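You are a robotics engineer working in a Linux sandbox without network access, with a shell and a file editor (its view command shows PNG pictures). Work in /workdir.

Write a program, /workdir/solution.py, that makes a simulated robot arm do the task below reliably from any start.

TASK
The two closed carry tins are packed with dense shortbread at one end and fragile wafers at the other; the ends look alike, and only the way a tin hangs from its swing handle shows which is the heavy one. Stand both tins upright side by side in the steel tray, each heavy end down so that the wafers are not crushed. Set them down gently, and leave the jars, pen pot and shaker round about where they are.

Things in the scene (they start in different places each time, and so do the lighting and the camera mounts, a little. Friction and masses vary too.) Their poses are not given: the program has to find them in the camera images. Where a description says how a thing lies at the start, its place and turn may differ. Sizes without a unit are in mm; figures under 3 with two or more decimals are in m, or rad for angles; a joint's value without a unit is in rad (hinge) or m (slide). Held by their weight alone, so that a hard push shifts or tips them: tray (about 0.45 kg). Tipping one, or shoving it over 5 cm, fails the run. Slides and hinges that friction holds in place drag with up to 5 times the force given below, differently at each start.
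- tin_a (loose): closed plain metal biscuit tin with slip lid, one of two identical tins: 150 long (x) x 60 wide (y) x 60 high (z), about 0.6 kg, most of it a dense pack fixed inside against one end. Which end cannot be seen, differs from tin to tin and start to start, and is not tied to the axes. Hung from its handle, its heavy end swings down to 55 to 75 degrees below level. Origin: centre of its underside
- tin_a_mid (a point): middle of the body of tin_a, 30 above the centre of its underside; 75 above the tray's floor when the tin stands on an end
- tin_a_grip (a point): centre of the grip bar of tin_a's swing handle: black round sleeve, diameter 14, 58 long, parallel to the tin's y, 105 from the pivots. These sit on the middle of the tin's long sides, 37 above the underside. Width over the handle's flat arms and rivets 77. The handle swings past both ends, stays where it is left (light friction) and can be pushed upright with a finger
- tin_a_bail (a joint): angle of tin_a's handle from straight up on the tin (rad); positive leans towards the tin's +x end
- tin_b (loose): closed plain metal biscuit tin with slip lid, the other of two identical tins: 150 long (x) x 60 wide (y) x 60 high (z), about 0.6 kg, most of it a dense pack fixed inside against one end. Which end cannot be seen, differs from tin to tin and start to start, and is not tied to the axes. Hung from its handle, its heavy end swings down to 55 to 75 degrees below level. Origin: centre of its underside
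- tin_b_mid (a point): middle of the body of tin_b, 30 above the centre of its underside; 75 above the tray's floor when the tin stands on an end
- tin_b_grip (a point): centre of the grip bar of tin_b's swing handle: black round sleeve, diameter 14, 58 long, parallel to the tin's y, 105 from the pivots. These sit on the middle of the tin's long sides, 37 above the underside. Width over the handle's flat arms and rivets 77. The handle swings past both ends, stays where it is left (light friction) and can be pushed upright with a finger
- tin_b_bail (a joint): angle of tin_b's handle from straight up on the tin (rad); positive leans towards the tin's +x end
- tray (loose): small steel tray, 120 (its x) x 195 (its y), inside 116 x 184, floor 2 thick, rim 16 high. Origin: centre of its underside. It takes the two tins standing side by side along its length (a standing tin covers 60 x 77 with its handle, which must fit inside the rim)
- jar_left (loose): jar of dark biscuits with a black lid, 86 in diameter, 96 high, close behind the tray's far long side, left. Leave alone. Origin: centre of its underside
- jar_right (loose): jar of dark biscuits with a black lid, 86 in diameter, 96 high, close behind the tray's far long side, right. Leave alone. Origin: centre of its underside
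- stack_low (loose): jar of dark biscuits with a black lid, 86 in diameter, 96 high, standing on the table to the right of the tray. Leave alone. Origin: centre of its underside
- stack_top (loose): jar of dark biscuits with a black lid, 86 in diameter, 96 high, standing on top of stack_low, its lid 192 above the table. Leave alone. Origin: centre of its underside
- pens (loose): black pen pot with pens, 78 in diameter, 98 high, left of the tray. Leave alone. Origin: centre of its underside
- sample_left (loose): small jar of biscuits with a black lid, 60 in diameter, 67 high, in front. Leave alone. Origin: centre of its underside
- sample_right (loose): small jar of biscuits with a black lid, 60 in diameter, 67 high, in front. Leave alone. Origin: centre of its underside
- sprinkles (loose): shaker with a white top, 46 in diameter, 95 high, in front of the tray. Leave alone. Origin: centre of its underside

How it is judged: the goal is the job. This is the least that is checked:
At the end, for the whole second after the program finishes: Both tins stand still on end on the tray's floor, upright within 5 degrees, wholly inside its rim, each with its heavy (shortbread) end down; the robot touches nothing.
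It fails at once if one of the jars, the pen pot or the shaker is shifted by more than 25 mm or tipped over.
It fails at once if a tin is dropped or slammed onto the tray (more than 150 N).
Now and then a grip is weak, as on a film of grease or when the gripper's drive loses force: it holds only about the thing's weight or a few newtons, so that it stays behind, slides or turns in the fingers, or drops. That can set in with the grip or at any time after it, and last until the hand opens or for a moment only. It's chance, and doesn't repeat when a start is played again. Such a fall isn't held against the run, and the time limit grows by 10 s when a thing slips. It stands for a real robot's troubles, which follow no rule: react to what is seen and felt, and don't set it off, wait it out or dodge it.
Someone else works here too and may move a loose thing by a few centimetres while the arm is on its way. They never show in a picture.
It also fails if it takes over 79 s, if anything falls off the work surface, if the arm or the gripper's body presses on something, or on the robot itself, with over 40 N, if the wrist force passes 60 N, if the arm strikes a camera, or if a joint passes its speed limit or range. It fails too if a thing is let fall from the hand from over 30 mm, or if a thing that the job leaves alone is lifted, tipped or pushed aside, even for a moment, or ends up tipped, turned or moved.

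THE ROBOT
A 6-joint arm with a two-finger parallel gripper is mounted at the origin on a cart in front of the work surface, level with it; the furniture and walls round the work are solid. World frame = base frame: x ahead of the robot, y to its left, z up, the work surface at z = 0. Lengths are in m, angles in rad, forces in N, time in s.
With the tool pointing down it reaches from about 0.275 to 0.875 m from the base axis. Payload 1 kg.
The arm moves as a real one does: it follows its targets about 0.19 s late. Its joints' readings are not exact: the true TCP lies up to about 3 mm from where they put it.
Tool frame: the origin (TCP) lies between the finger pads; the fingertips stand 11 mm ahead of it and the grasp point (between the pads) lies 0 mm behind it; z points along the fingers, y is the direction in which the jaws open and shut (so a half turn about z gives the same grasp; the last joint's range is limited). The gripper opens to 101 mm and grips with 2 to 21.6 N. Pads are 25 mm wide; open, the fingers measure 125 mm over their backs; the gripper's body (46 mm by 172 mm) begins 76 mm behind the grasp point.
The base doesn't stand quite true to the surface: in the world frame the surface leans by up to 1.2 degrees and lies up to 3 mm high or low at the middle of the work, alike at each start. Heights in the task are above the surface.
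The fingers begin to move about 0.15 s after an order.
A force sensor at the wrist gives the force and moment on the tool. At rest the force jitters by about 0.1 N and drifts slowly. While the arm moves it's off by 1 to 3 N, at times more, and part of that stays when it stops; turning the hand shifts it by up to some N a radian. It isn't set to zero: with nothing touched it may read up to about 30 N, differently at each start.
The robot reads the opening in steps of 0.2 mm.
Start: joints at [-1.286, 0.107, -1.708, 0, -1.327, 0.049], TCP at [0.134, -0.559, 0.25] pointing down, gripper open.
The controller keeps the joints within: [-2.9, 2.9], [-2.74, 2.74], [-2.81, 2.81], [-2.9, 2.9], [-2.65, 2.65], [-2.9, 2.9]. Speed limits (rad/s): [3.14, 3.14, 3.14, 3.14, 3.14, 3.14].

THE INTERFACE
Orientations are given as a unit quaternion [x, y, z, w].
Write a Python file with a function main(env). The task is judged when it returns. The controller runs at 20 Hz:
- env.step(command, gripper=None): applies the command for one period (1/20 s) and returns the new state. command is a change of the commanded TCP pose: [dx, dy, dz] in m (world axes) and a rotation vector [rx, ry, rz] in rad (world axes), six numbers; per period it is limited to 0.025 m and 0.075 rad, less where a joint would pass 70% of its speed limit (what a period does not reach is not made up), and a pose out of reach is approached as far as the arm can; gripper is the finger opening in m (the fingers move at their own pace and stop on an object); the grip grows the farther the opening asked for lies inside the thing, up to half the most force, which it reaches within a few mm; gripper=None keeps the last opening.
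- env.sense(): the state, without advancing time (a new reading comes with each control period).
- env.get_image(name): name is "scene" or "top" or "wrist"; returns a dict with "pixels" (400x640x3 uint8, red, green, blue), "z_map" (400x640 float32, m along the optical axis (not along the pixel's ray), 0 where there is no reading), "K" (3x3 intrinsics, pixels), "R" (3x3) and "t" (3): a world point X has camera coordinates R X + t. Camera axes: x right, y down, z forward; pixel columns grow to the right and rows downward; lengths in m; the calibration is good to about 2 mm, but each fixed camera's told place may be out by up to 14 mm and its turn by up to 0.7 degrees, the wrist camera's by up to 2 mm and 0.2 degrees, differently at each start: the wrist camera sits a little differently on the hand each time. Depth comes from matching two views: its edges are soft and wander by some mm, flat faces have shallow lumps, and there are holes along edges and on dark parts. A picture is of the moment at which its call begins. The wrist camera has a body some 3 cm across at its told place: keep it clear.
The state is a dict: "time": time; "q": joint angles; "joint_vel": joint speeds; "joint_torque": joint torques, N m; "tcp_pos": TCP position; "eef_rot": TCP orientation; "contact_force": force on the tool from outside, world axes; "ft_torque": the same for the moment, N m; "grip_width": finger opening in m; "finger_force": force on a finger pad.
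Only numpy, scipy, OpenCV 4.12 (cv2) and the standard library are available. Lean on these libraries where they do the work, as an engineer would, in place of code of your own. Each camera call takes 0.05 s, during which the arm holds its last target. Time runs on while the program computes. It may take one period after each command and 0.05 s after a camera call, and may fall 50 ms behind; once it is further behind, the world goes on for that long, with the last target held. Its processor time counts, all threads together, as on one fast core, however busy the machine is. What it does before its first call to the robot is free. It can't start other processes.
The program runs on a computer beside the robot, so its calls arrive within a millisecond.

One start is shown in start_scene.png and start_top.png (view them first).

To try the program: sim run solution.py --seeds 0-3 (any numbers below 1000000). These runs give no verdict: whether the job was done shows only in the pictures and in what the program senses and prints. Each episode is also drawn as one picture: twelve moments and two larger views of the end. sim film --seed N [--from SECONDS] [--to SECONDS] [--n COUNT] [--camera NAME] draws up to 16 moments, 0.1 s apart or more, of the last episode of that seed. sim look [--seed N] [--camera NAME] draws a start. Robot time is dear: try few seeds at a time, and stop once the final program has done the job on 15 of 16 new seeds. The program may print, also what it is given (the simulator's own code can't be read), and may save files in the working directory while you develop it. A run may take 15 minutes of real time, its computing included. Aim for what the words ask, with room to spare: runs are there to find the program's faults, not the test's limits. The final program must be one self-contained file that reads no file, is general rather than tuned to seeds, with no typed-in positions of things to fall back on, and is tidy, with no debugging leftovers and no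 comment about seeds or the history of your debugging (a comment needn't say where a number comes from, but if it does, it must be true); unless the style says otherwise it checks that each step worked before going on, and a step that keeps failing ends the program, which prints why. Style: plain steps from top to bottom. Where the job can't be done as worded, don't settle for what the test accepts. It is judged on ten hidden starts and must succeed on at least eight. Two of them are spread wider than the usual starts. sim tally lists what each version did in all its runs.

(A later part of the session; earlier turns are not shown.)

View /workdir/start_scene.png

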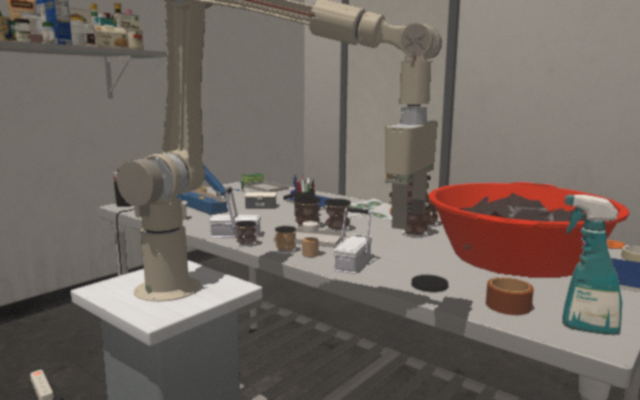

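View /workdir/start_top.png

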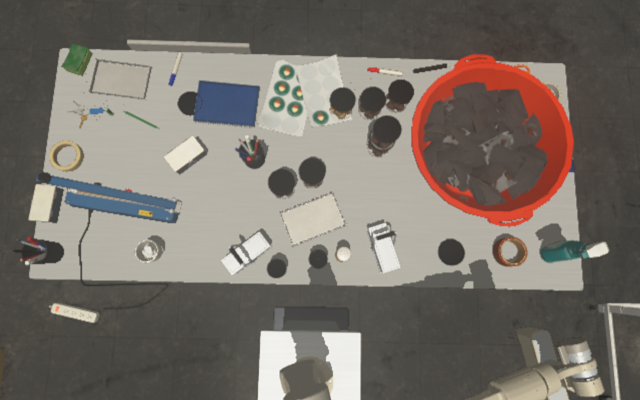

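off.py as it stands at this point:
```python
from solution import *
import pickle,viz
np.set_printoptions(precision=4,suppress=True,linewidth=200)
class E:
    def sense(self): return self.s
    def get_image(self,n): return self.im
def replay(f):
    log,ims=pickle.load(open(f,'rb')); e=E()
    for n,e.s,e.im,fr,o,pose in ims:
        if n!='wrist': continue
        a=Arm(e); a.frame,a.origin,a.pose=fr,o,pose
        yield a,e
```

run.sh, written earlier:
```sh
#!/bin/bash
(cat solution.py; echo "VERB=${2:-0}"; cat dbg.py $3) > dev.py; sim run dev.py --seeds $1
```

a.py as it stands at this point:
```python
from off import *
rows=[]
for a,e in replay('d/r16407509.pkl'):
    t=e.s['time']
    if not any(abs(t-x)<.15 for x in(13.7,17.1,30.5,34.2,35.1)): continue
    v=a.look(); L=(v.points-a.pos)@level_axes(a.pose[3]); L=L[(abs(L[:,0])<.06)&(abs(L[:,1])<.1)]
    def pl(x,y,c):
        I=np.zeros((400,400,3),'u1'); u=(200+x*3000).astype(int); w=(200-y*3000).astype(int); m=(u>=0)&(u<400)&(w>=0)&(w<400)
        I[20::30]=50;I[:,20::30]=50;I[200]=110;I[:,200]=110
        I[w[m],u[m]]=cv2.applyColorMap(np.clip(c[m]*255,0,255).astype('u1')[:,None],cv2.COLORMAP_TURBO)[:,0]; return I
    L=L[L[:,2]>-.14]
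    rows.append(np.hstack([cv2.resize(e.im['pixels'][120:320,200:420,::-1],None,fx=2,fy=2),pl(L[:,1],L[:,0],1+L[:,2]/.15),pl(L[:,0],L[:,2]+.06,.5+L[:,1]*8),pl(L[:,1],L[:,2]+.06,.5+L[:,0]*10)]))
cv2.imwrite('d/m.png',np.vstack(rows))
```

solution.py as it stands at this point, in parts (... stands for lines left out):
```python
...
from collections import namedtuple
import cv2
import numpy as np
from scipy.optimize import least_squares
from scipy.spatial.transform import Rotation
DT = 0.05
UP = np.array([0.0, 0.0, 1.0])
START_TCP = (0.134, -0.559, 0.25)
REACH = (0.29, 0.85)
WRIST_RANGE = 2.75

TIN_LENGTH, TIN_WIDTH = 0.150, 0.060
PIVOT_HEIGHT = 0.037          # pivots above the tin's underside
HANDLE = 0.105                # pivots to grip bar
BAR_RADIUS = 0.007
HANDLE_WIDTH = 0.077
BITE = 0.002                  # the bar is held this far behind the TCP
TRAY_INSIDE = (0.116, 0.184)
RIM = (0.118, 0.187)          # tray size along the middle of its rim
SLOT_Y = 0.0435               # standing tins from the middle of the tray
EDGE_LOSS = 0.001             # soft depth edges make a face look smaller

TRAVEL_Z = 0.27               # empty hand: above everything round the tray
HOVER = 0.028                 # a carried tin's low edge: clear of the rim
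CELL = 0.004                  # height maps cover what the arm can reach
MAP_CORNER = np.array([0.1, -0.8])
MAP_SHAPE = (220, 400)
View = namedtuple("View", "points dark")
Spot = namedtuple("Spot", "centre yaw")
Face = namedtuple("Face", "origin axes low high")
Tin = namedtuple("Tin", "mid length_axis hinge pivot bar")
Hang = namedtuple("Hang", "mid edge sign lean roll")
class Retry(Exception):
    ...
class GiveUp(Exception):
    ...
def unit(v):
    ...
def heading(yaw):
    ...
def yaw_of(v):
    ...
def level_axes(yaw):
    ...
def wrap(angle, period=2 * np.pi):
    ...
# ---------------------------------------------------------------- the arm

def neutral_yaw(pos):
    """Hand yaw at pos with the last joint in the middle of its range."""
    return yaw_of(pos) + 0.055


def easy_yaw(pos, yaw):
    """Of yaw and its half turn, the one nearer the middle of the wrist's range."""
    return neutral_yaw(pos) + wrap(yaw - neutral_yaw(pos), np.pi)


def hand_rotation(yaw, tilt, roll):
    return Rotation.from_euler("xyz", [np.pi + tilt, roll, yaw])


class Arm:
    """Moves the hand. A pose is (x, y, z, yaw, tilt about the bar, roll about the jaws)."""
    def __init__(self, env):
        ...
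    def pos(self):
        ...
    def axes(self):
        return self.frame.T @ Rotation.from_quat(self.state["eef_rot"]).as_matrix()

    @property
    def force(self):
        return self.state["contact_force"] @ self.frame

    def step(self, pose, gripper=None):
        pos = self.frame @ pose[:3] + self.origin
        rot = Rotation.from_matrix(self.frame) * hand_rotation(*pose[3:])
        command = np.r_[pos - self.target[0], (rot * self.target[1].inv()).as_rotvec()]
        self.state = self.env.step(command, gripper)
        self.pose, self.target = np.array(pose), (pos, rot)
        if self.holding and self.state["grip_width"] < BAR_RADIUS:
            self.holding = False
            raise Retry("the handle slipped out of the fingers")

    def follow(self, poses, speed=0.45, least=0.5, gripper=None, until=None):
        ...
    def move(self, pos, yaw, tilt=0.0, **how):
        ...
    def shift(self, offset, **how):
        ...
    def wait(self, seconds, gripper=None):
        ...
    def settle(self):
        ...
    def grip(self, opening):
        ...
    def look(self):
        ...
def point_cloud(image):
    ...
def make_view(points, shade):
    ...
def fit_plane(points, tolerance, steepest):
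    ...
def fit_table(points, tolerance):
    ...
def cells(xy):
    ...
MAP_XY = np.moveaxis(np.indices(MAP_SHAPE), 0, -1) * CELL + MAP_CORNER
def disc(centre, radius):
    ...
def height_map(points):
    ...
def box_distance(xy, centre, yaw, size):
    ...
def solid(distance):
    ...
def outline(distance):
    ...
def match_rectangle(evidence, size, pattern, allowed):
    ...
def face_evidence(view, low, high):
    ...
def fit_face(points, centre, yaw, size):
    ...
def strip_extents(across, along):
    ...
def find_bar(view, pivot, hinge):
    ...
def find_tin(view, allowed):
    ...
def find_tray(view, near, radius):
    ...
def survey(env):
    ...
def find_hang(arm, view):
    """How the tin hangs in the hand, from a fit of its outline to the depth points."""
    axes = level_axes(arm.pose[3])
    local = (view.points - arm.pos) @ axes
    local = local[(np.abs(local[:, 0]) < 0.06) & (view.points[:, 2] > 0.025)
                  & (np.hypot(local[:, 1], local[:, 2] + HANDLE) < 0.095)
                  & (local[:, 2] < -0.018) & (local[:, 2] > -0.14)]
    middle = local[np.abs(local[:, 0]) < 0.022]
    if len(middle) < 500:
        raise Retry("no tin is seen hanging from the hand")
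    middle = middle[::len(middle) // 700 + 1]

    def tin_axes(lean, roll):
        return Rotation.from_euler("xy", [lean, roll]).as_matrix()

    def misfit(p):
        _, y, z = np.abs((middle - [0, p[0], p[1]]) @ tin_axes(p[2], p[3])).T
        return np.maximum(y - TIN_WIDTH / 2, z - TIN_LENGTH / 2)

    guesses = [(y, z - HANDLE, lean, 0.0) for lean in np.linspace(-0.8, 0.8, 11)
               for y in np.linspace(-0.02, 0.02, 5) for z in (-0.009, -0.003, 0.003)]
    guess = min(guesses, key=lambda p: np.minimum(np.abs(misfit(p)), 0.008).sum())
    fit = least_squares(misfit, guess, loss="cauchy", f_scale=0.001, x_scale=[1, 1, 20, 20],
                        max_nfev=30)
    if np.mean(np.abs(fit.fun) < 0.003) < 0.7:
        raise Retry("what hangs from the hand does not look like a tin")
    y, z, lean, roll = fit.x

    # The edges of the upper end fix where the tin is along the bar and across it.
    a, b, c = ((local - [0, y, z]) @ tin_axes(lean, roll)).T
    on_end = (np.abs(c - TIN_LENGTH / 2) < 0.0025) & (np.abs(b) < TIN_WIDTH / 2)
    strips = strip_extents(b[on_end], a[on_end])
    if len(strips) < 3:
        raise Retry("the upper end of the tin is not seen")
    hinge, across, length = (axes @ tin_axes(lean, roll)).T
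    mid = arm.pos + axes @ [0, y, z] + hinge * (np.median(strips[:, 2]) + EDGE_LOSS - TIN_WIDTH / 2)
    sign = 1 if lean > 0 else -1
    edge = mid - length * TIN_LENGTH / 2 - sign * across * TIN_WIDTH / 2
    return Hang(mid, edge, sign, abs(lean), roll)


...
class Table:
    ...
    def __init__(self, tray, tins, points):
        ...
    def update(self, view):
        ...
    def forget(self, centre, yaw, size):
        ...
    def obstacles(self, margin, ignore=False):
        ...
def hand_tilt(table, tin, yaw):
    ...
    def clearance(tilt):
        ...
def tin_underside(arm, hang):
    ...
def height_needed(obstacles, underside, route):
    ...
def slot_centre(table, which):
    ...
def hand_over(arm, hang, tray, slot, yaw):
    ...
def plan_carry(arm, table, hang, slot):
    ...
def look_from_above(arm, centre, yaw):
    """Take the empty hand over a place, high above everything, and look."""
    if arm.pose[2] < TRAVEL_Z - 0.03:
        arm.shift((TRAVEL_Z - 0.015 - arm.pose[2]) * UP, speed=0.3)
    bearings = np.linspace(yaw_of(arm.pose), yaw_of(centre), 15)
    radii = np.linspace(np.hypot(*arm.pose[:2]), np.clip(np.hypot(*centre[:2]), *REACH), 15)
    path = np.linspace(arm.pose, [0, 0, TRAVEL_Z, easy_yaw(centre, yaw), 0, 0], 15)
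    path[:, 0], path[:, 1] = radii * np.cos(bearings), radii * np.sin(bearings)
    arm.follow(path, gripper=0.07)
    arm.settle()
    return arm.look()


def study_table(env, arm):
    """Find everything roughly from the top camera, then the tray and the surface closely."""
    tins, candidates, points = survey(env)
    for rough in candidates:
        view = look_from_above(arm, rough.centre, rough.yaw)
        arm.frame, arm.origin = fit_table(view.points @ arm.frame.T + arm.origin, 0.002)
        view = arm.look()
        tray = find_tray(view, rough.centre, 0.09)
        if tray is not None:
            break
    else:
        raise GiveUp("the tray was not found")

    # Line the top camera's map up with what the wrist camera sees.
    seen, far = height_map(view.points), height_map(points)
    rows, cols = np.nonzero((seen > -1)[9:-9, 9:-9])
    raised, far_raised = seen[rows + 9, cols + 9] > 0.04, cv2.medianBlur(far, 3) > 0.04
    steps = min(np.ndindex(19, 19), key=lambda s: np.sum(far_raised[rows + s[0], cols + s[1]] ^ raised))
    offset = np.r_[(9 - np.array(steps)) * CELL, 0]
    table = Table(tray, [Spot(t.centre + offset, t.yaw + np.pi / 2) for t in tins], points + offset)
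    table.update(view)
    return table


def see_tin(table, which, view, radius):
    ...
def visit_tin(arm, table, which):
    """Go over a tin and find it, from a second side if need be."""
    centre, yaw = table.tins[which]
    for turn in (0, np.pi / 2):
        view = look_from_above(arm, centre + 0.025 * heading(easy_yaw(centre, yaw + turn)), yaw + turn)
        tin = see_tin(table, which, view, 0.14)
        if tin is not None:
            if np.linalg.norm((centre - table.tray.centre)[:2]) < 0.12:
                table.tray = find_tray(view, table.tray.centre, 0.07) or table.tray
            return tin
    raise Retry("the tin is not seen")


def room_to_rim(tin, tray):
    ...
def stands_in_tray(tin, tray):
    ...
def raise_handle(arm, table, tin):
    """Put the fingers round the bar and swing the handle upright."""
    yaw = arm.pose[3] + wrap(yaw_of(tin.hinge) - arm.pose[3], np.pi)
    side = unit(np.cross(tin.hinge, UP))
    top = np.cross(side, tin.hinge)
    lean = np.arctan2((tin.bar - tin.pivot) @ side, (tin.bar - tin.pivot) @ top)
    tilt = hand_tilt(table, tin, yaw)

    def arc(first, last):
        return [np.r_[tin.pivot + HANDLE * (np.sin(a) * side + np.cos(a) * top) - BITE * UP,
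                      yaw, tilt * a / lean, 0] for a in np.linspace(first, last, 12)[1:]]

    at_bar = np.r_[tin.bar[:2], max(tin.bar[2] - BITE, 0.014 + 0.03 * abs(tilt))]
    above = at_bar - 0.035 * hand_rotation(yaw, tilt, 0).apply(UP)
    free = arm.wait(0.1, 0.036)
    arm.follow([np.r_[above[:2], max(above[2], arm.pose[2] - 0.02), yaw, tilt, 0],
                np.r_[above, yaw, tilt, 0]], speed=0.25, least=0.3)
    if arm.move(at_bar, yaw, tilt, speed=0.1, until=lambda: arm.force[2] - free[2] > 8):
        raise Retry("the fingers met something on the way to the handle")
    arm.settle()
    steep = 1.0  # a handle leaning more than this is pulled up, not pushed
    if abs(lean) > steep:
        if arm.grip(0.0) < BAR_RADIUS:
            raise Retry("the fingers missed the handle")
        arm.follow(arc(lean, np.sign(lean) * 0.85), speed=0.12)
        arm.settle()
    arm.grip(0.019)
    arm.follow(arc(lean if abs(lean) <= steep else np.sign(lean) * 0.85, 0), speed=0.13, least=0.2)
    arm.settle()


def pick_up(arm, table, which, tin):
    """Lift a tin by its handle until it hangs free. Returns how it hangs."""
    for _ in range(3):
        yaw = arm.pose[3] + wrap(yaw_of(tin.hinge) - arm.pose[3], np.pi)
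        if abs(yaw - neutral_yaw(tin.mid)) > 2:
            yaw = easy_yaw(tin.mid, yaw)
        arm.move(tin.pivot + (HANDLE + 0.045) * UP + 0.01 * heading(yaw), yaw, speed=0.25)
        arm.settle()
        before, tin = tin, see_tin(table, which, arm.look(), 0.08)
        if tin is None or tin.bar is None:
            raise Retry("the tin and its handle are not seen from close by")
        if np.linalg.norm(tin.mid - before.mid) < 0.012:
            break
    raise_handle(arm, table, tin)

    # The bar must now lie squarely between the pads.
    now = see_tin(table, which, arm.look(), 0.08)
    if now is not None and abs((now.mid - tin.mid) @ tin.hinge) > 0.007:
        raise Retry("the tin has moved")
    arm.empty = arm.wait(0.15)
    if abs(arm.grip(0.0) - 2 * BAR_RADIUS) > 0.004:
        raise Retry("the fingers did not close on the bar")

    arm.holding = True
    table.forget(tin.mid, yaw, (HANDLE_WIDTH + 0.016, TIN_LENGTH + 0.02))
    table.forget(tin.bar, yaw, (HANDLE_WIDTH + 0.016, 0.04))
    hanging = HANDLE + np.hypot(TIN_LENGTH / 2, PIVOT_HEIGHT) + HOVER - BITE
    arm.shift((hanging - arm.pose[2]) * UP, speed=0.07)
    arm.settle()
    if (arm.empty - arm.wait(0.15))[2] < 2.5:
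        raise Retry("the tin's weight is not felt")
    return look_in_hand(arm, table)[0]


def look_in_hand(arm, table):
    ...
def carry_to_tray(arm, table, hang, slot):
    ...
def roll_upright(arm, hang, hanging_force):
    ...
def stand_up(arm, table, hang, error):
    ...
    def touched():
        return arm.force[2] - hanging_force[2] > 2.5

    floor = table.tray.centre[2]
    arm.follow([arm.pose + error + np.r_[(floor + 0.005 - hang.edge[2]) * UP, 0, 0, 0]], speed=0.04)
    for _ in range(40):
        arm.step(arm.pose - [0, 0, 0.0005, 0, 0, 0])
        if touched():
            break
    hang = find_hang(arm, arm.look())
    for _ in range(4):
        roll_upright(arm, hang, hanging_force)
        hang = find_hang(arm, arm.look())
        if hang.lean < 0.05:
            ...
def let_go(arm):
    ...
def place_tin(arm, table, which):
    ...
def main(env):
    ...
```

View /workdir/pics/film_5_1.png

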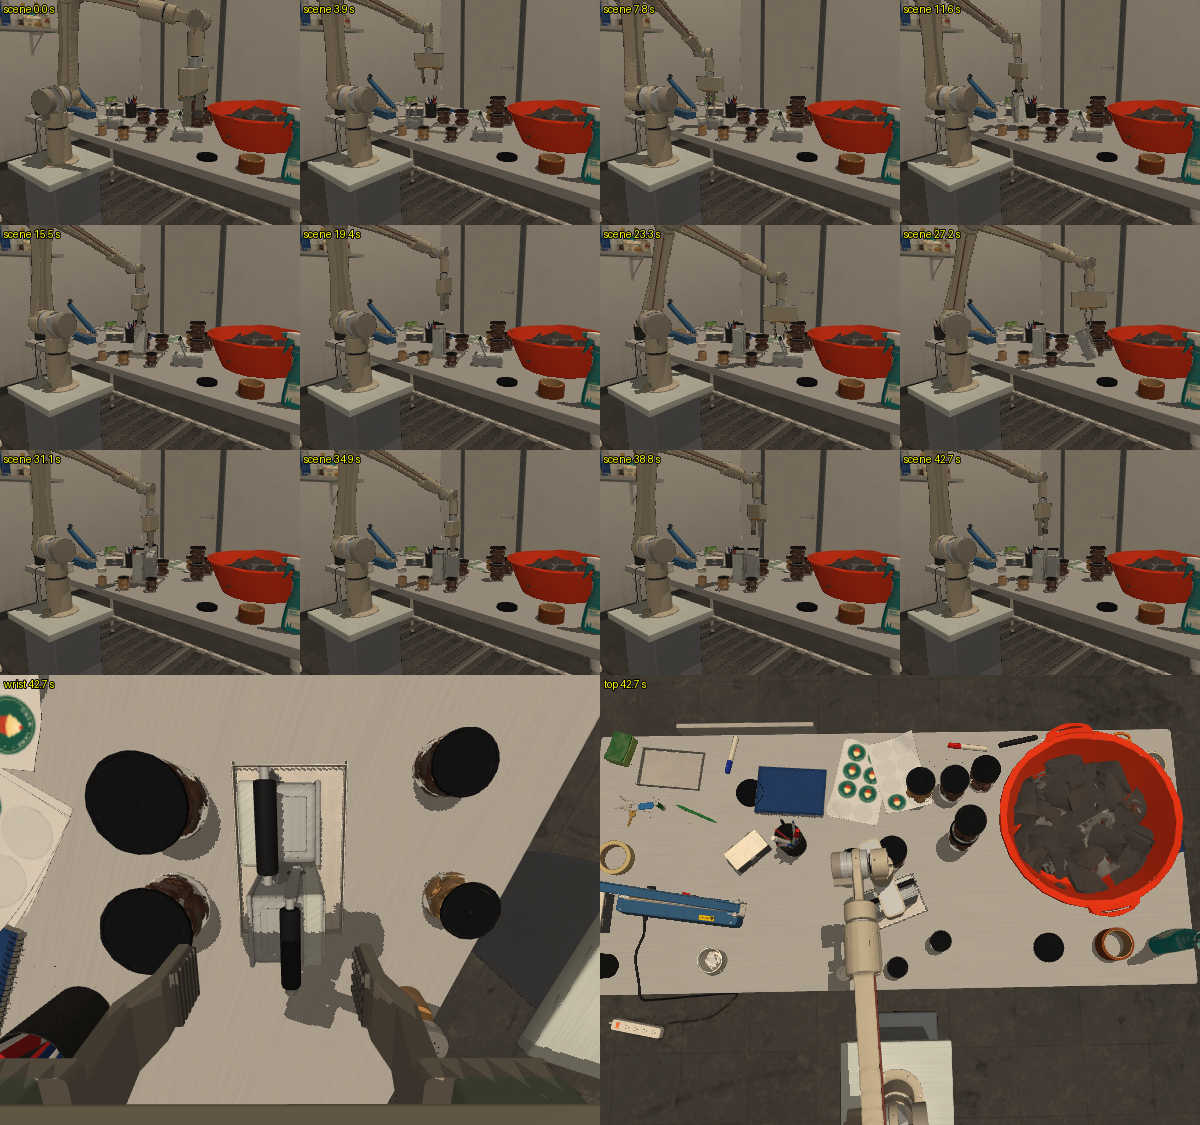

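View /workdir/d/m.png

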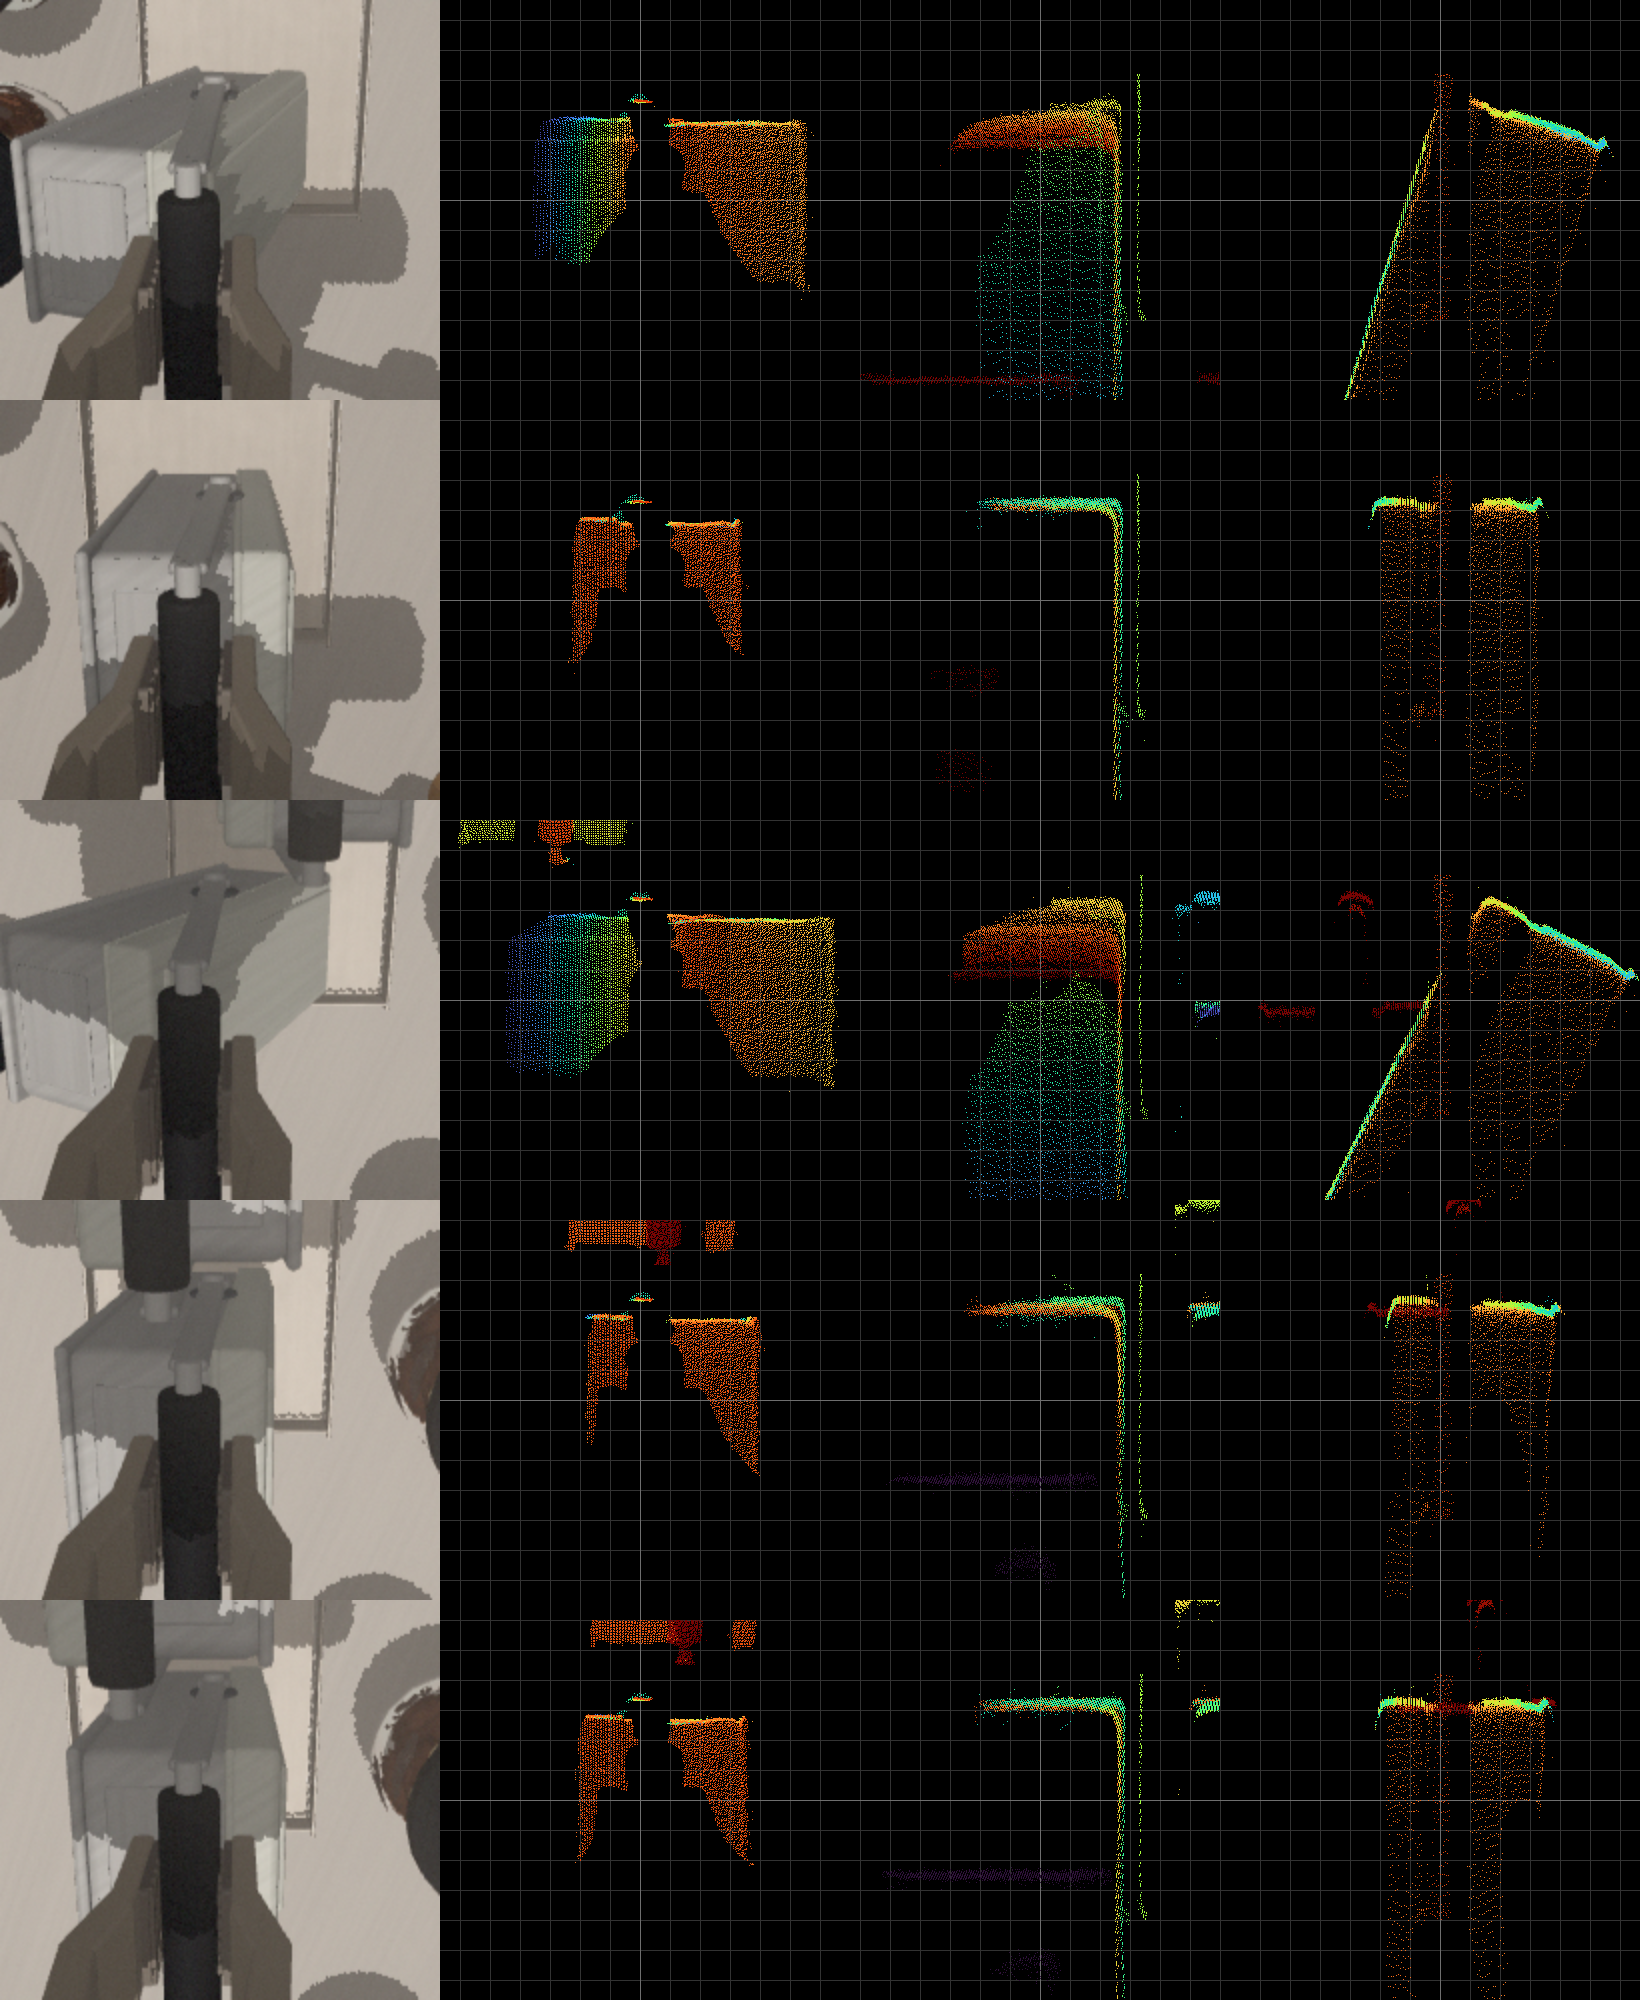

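```bash
cd /workdir; cat > ed.py <<'E'
s=open('solution.py').read()
def rep(a,b):
    global s
    assert s.count(a)==1,a
    s=s.replace(a,b)
def between(a,b,new):
    global s
    i=s.index(a); j=s.index(b,i) if b else len(s)
    s=s[:i]+new+s[j:]
def save(): open('solution.py','w').write(s)
E
python3 - <<'E'
from ed import *
between("    local = local[(np.abs(local[:, 0]) < 0.06)","    if len(middle) < 500",'''    local = local[(np.abs(local[:, 0]) < 0.06) & (view.points[:, 2] > 0.025) & ~view.dark
                  & (np.hypot(local[:, 1], local[:, 2] + HANDLE) < 0.092) & (local[:, 2] < -0.018)]
    middle = local[(np.abs(local[:, 0]) < 0.018) & (local[:, 2] > -0.14)]
''')
between("    if np.mean(np.abs(fit.fun)","    sign = 1 if",'''    if np.sum(np.abs(fit.fun) < 0.003) < max(250, 0.7 * np.sum(fit.fun < 0.012)):
        raise Retry("what hangs from the hand does not look like a tin")
    y, z, lean, roll = fit.x

    # The side wall that faces the camera fixes where the tin is along the bar.
    a, b, c = ((local - [0, y, z]) @ tin_axes(lean, roll)).T
    wall = (np.abs(b) < 0.025) & (np.abs(c) < 0.068) & (np.abs(local[:, 1]) > 0.007)
    wall &= np.abs(local[:, 0] - local[:, 2] * np.sin(roll) - SIDE_WALL) < 0.014
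    if wall.sum() > 150:
        swap = [1, 2, 0]
        on_wall, normal = (v[[2, 0, 1]] for v in fit_plane(local[wall][:, swap], 0.002, 0.5))
        roll = -np.arcsin(normal[2])
        x = on_wall[0] + (z - on_wall[2]) * np.tan(roll) - SIDE_WALL
    else:
        x = z * np.tan(roll)
    _, across, length = (axes @ tin_axes(lean, roll)).T
    mid = arm.pos + axes @ [x, y, z]
''')
rep("    a, b, c = ((local","    _, b, c = ((local")
rep("HANDLE_WIDTH = 0.077\n","HANDLE_WIDTH = 0.077\nSIDE_WALL = 0.028             # from the tin's middle; the walls lie inside its beads\n")
between("def easy_yaw","def hand_rotation","")
rep('''    def step(self, pose, gripper=None):''','''    def nearest_yaw(self, pos, yaw):
        """Of yaw and its half turn, the nearer one that is comfortable for the wrist at pos."""
        yaw = self.pose[3] + wrap(yaw - self.pose[3], np.pi)
        twist = yaw - neutral_yaw(pos)
        return yaw if abs(twist) < 2.3 else yaw - np.sign(twist) * np.pi

    def step(self, pose, gripper=None):''')
rep("TRAVEL_Z, easy_yaw(centre, yaw), 0","TRAVEL_Z, yaw, 0")
rep("look_from_above(arm, rough.centre, rough.yaw)","look_from_above(arm, rough.centre, wrap(rough.yaw, np.pi))")
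rep('''        view = look_from_above(arm, centre + 0.025 * heading(easy_yaw(centre, yaw + turn)), yaw + turn)
''','''        yaw = arm.nearest_yaw(centre, yaw + turn)
        view = look_from_above(arm, centre + 0.02 * heading(yaw), yaw)
''')
rep('''        yaw = arm.pose[3] + wrap(yaw_of(tin.hinge) - arm.pose[3], np.pi)
        if abs(yaw - neutral_yaw(tin.mid)) > 2:
            yaw = easy_yaw(tin.mid, yaw)
''','''        yaw = arm.nearest_yaw(tin.mid, yaw_of(tin.hinge))
''')
rep("hang.lean < 0.05","hang.lean < 0.06")
save()
E
cat > a.py <<'E'
from off import *
for f in('d/r16408574.pkl','d/r16407509.pkl'):
  for a,e in replay(f):
    if e.s['grip_width']<.016:
        r=find_hang(a,a.look()); print(e.s['time'],(r.mid-a.pos)@level_axes(a.pose[3]),(r.edge-a.pos)@level_axes(a.pose[3]),np.degrees([r.lean,r.roll]))
E
python3 a.py; bash run.sh 2-7
```

```text
12.0833 [-0.0013 -0.0046 -0.1062] [-0.0024  0.0092 -0.1858] [31.6077  0.837 ]
16.1333 [-0.0015 -0.0045 -0.1062] [-0.003   0.0092 -0.1858] [31.5815  1.061 ]
18.1833 [-0.0015 -0.0042 -0.1062] [-0.0027  0.0101 -0.1857] [31.9582  0.8823]
19.9833 [-0.0012 -0.0051 -0.1062] [-0.0024  0.0083 -0.1859] [31.3603  0.8095]
21.9333 [-0.001  -0.0067 -0.102 ] [-0.0007 -0.0292 -0.1796] [ 5.6392 -0.2679]
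22.8833 [-0.0009 -0.0062 -0.1017] [-0.0008 -0.034  -0.1775] [ 1.6669 -0.0919]
35.3417 [-0.0021  0.0069 -0.1049] [-0.0028  0.01   -0.1856] [19.5884  0.451 ]
36.8417 [-0.0021  0.0067 -0.1049] [-0.0029  0.0098 -0.1856] [19.5882  0.582 ]
37.7917 [-0.0025  0.0068 -0.1048] [-0.0036  0.01   -0.1856] [19.5335  0.7893]
39.7917 [-0.0025  0.0064 -0.1048] [-0.0034  0.0114 -0.1854] [18.2629  0.6285]
41.2417 [-0.0021  0.0116 -0.1022] [-0.0026  0.0401 -0.1778] [1.1566 0.3744]
10.7583 [-0.0025  0.0067 -0.1048] [-0.0027  0.0131 -0.1853] [17.291   0.1567]
12.8083 [-0.0026  0.0065 -0.1048] [-0.0034  0.013  -0.1853] [17.2224  0.5795]
13.7083 [-0.0024  0.0067 -0.1047] [-0.0029  0.0131 -0.1852] [17.2458  0.3034]
15.6583 [-0.0028  0.0064 -0.1047] [-0.0035  0.0127 -0.1852] [17.3491  0.5308]
17.0583 [-0.0023  0.0069 -0.1028] [-0.0027  0.0354 -0.1784] [1.1233 0.2557]
27.475 [-0.0017  0.0062 -0.1057] [-0.003  -0.0012 -0.1862] [27.0675  0.9097]
29.575 [-0.0014  0.0061 -0.1058] [-0.0023 -0.0016 -0.1862] [27.2688  0.6197]
30.475 [-0.0016  0.0063 -0.1057] [-0.0026 -0.0012 -0.1862] [27.1346  0.6932]
32.425 [-0.0014  0.0065 -0.1057] [-0.0023 -0.0009 -0.1862] [27.0932  0.6282]
34.225 [-0.0012  0.0086 -0.1031] [-0.0012  0.0334 -0.1799] [ 3.9035 -0.0018]
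35.125 [-0.0016  0.0089 -0.1029] [-0.0023  0.0374 -0.1785] [1.1715 0.5316]
seed 2: ran (54.8 s, 0.55 s of it while the program computed)
  peaks (forces smoothed over 0.04 s; joint_speed as a share of its limit): {'wrist_N': 6.71, 'joint_speed': 0.54}
  printed:
      6.2 hand_tilt 0 [0.4115 0.1904 0.0289] yaw -1.464 lz -0.002 bar (6, 106)
     11.0 plan_carry h 0.028 slot [0.     0.0435 0.    ] turn -0.43 lean 16
       in tray [-0.007   0.0438  0.0748] skew 0.1 tilt 1.5
    Tin 1 stands in the tray, 10 mm from the rim.
     21.2 hand_tilt 0 [ 0.47   -0.2832  0.0294] yaw -1.405 lz 0.001 bar (13, 106)
     26.3 plan_carry h 0.028 slot [ 0.014  -0.0433  0.    ] turn -0.48 lean 39
    Tin 2 at 38.3 s: the tin would not come upright.
     41.7 hand_tilt 0 [0.4591 0.0007 0.0443] yaw 1.091 lz 0.173 bar (39, 105)
     47.2 plan_carry h 0.199 slot [ 0.007  -0.0431  0.    ] turn 0.16 lean 40
     50.5 plan_carry h 0.047 slot [ 0.007  -0.0431  0.    ] turn 0.00 lean 39
     51.9 plan_carry h 0.047 slot [ 0.007  -0.0431  0.    ] turn 0.00 lean 40
    Stopped: the tray is no longer seen where it was.
    d/r16644673.pkl
seed 3: ran (38.96 s, 0.56 s of it while the program computed)
  peaks (forces smoothed over 0.04 s; joint_speed as a share of its limit): {'wrist_N': 7.05, 'joint_speed': 0.38}
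  printed:
      5.6 hand_tilt 0 [ 0.4774 -0.2447  0.0306] yaw -0.656 lz 0.002 bar (6, 106)
     10.5 plan_carry h 0.028 slot [ 0.     -0.0435  0.    ] turn 2.30 lean 31
       in tray [ 0.006  -0.0428  0.0753] skew -0.9 tilt 1.6
    Tin 1 stands in the tray, 10 mm from the rim.
     23.3 hand_tilt 0 [0.4737 0.2133 0.0286] yaw -1.342 lz -0.002 bar (19, 106)
     28.5 plan_carry h 0.028 slot [0.     0.0439 0.    ] turn -0.15 lean 22
       in tray [-0.0024  0.0462  0.0749] skew 0.1 tilt 1.4
    Tin 2 stands in the tray, 7 mm from the rim.
       in tray [ 0.006  -0.0413  0.075 ] skew 3.2 tilt 1.6
    Tin 1 stands in the tray, 11 mm from the rim.
    Done: both tins stand in the tray.
    d/r16625248.pkl
seed 4: ran (45.25 s, 0.6 s of it while the program computed)
  peaks (forces smoothed over 0.04 s; joint_speed as a share of its limit): {'wrist_N': 6.44, 'joint_speed': 0.56}
  printed:
      6.0 hand_tilt 0 [0.5017 0.2842 0.0282] yaw -0.446 lz -0.001 bar (38, 105)
     11.8 plan_carry h 0.028 slot [0.     0.0435 0.    ] turn -1.45 lean 34
       in tray [0.001  0.0423 0.0748] skew 1.3 tilt 1.5
    Tin 1 stands in the tray, 10 mm from the rim.
     25.4 hand_tilt 0 [ 0.4266 -0.2937  0.0304] yaw -0.062 lz 0.003 bar (23, 106)
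     30.6 plan_carry h 0.028 slot [ 0.     -0.0441  0.    ] turn -1.83 lean 28
       in tray [ 0.0052 -0.0451  0.0748] skew -0.0 tilt 1.5
    Tin 2 stands in the tray, 8 mm from the rim.
       in tray [0.0034 0.0435 0.0748] skew 0.6 tilt 1.3
    Tin 1 stands in the tray, 10 mm from the rim.
    Done: both tins stand in the tray.
    d/r16636255.pkl
seed 5: ran (55.27 s, 0.67 s of it while the program computed)
  peaks (forces smoothed over 0.04 s; joint_speed as a share of its limit): {'wrist_N': 6.58, 'joint_speed': 0.5}
  printed:
     10.3 hand_tilt 0 [0.4726 0.3017 0.0289] yaw 1.488 lz 0.001 bar (37, 105)
     16.0 plan_carry h 0.028 slot [0.     0.0435 0.    ] turn 3.06 lean 35
       in tray [0.0013 0.0452 0.0749] skew -0.1 tilt 1.5
    Tin 1 stands in the tray, 8 mm from the rim.
     35.4 hand_tilt 0 [ 0.5365 -0.2055  0.0304] yaw -1.096 lz 0.005 bar (32, 106)
     40.8 plan_carry h 0.028 slot [ 0.     -0.0426  0.    ] turn -0.64 lean 35
       in tray [ 0.0004 -0.0446  0.0749] skew -0.1 tilt 1.0
    Tin 2 stands in the tray, 9 mm from the rim.
       in tray [0.0014 0.0436 0.075 ] skew -0.6 tilt 1.2
    Tin 1 stands in the tray, 10 mm from the rim.
    Done: both tins stand in the tray.
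    d/r16642365.pkl
seed 6: ran (40.93 s, 0.38 s of it while the program computed)
  peaks (forces smoothed over 0.04 s; joint_speed as a share of its limit): {'wrist_N': 6.26, 'joint_speed': 0.54}
  printed:
      5.9 hand_tilt 0 [0.4969 0.2468 0.0291] yaw -0.946 lz 0.003 bar (38, 105)
     11.6 plan_carry h 0.028 slot [0.     0.0435 0.    ] turn -0.72 lean 16
       in tray [-0.0168  0.0455  0.0754] skew 0.5 tilt 1.0
    Tin 1 stands in the tray, 8 mm from the rim.
    Tin 2 at 24.1 s: the tin and its handle are not seen from close by.
    Tin 2 at 26.9 s: the tin and its handle are not seen from close by.
    Tin 2 at 29.8 s: the tin and its handle are not seen from close by.
    Tin 2 at 32.7 s: the tin and its handle are not seen from close by.
    Tin 2 at 39.0 s: the tin and its handle are not seen from close by.
    Stopped: tin 2 could not be stood in the tray.
    d/r16670084.pkl
seed 7: ran (39.25 s, 0.6 s of it while the program computed)
  peaks (forces smoothed over 0.04 s; joint_speed as a share of its limit): {'wrist_N': 6.5, 'joint_speed': 0.38}
  printed:
      5.9 hand_tilt 0 [ 0.5661 -0.1937  0.0298] yaw 0.083 lz 0.003 bar (4, 106)
     10.7 plan_carry h 0.028 slot [ 0.     -0.0435  0.    ] turn 1.28 lean 19
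       in tray [-0.0033 -0.0434  0.0746] skew 0.4 tilt 1.7
    Tin 1 stands in the tray, 10 mm from the rim.
     21.2 hand_tilt 0 [0.4526 0.2195 0.0284] yaw 1.242 lz -0.004 bar (1, 106)
     25.9 plan_carry h 0.047 slot [0.     0.0436 0.    ] turn 0.12 lean 40
       in tray [-0.0017  0.0466  0.0743] skew 0.2 tilt 1.7
    Tin 2 stands in the tray, 7 mm from the rim.
       in tray [-0.0037 -0.0425  0.0743] skew -0.2 tilt 1.6
    Tin 1 stands in the tray, 11 mm from the rim.
    Done: both tins stand in the tray.
    d/r16684759.pkl
seed 2 drawn, picture: /workdir/pics/film_11_2.png
seed 3 drawn, picture: /workdir/pics/film_11_3.png
seed 4 drawn, picture: /workdir/pics/film_11_4.png
seed 5 drawn, picture: /workdir/pics/film_11_5.png
seed 6 drawn, picture: /workdir/pics/film_11_6.png
seed 7 drawn, picture: /workdir/pics/film_11_7.png
6 run
```

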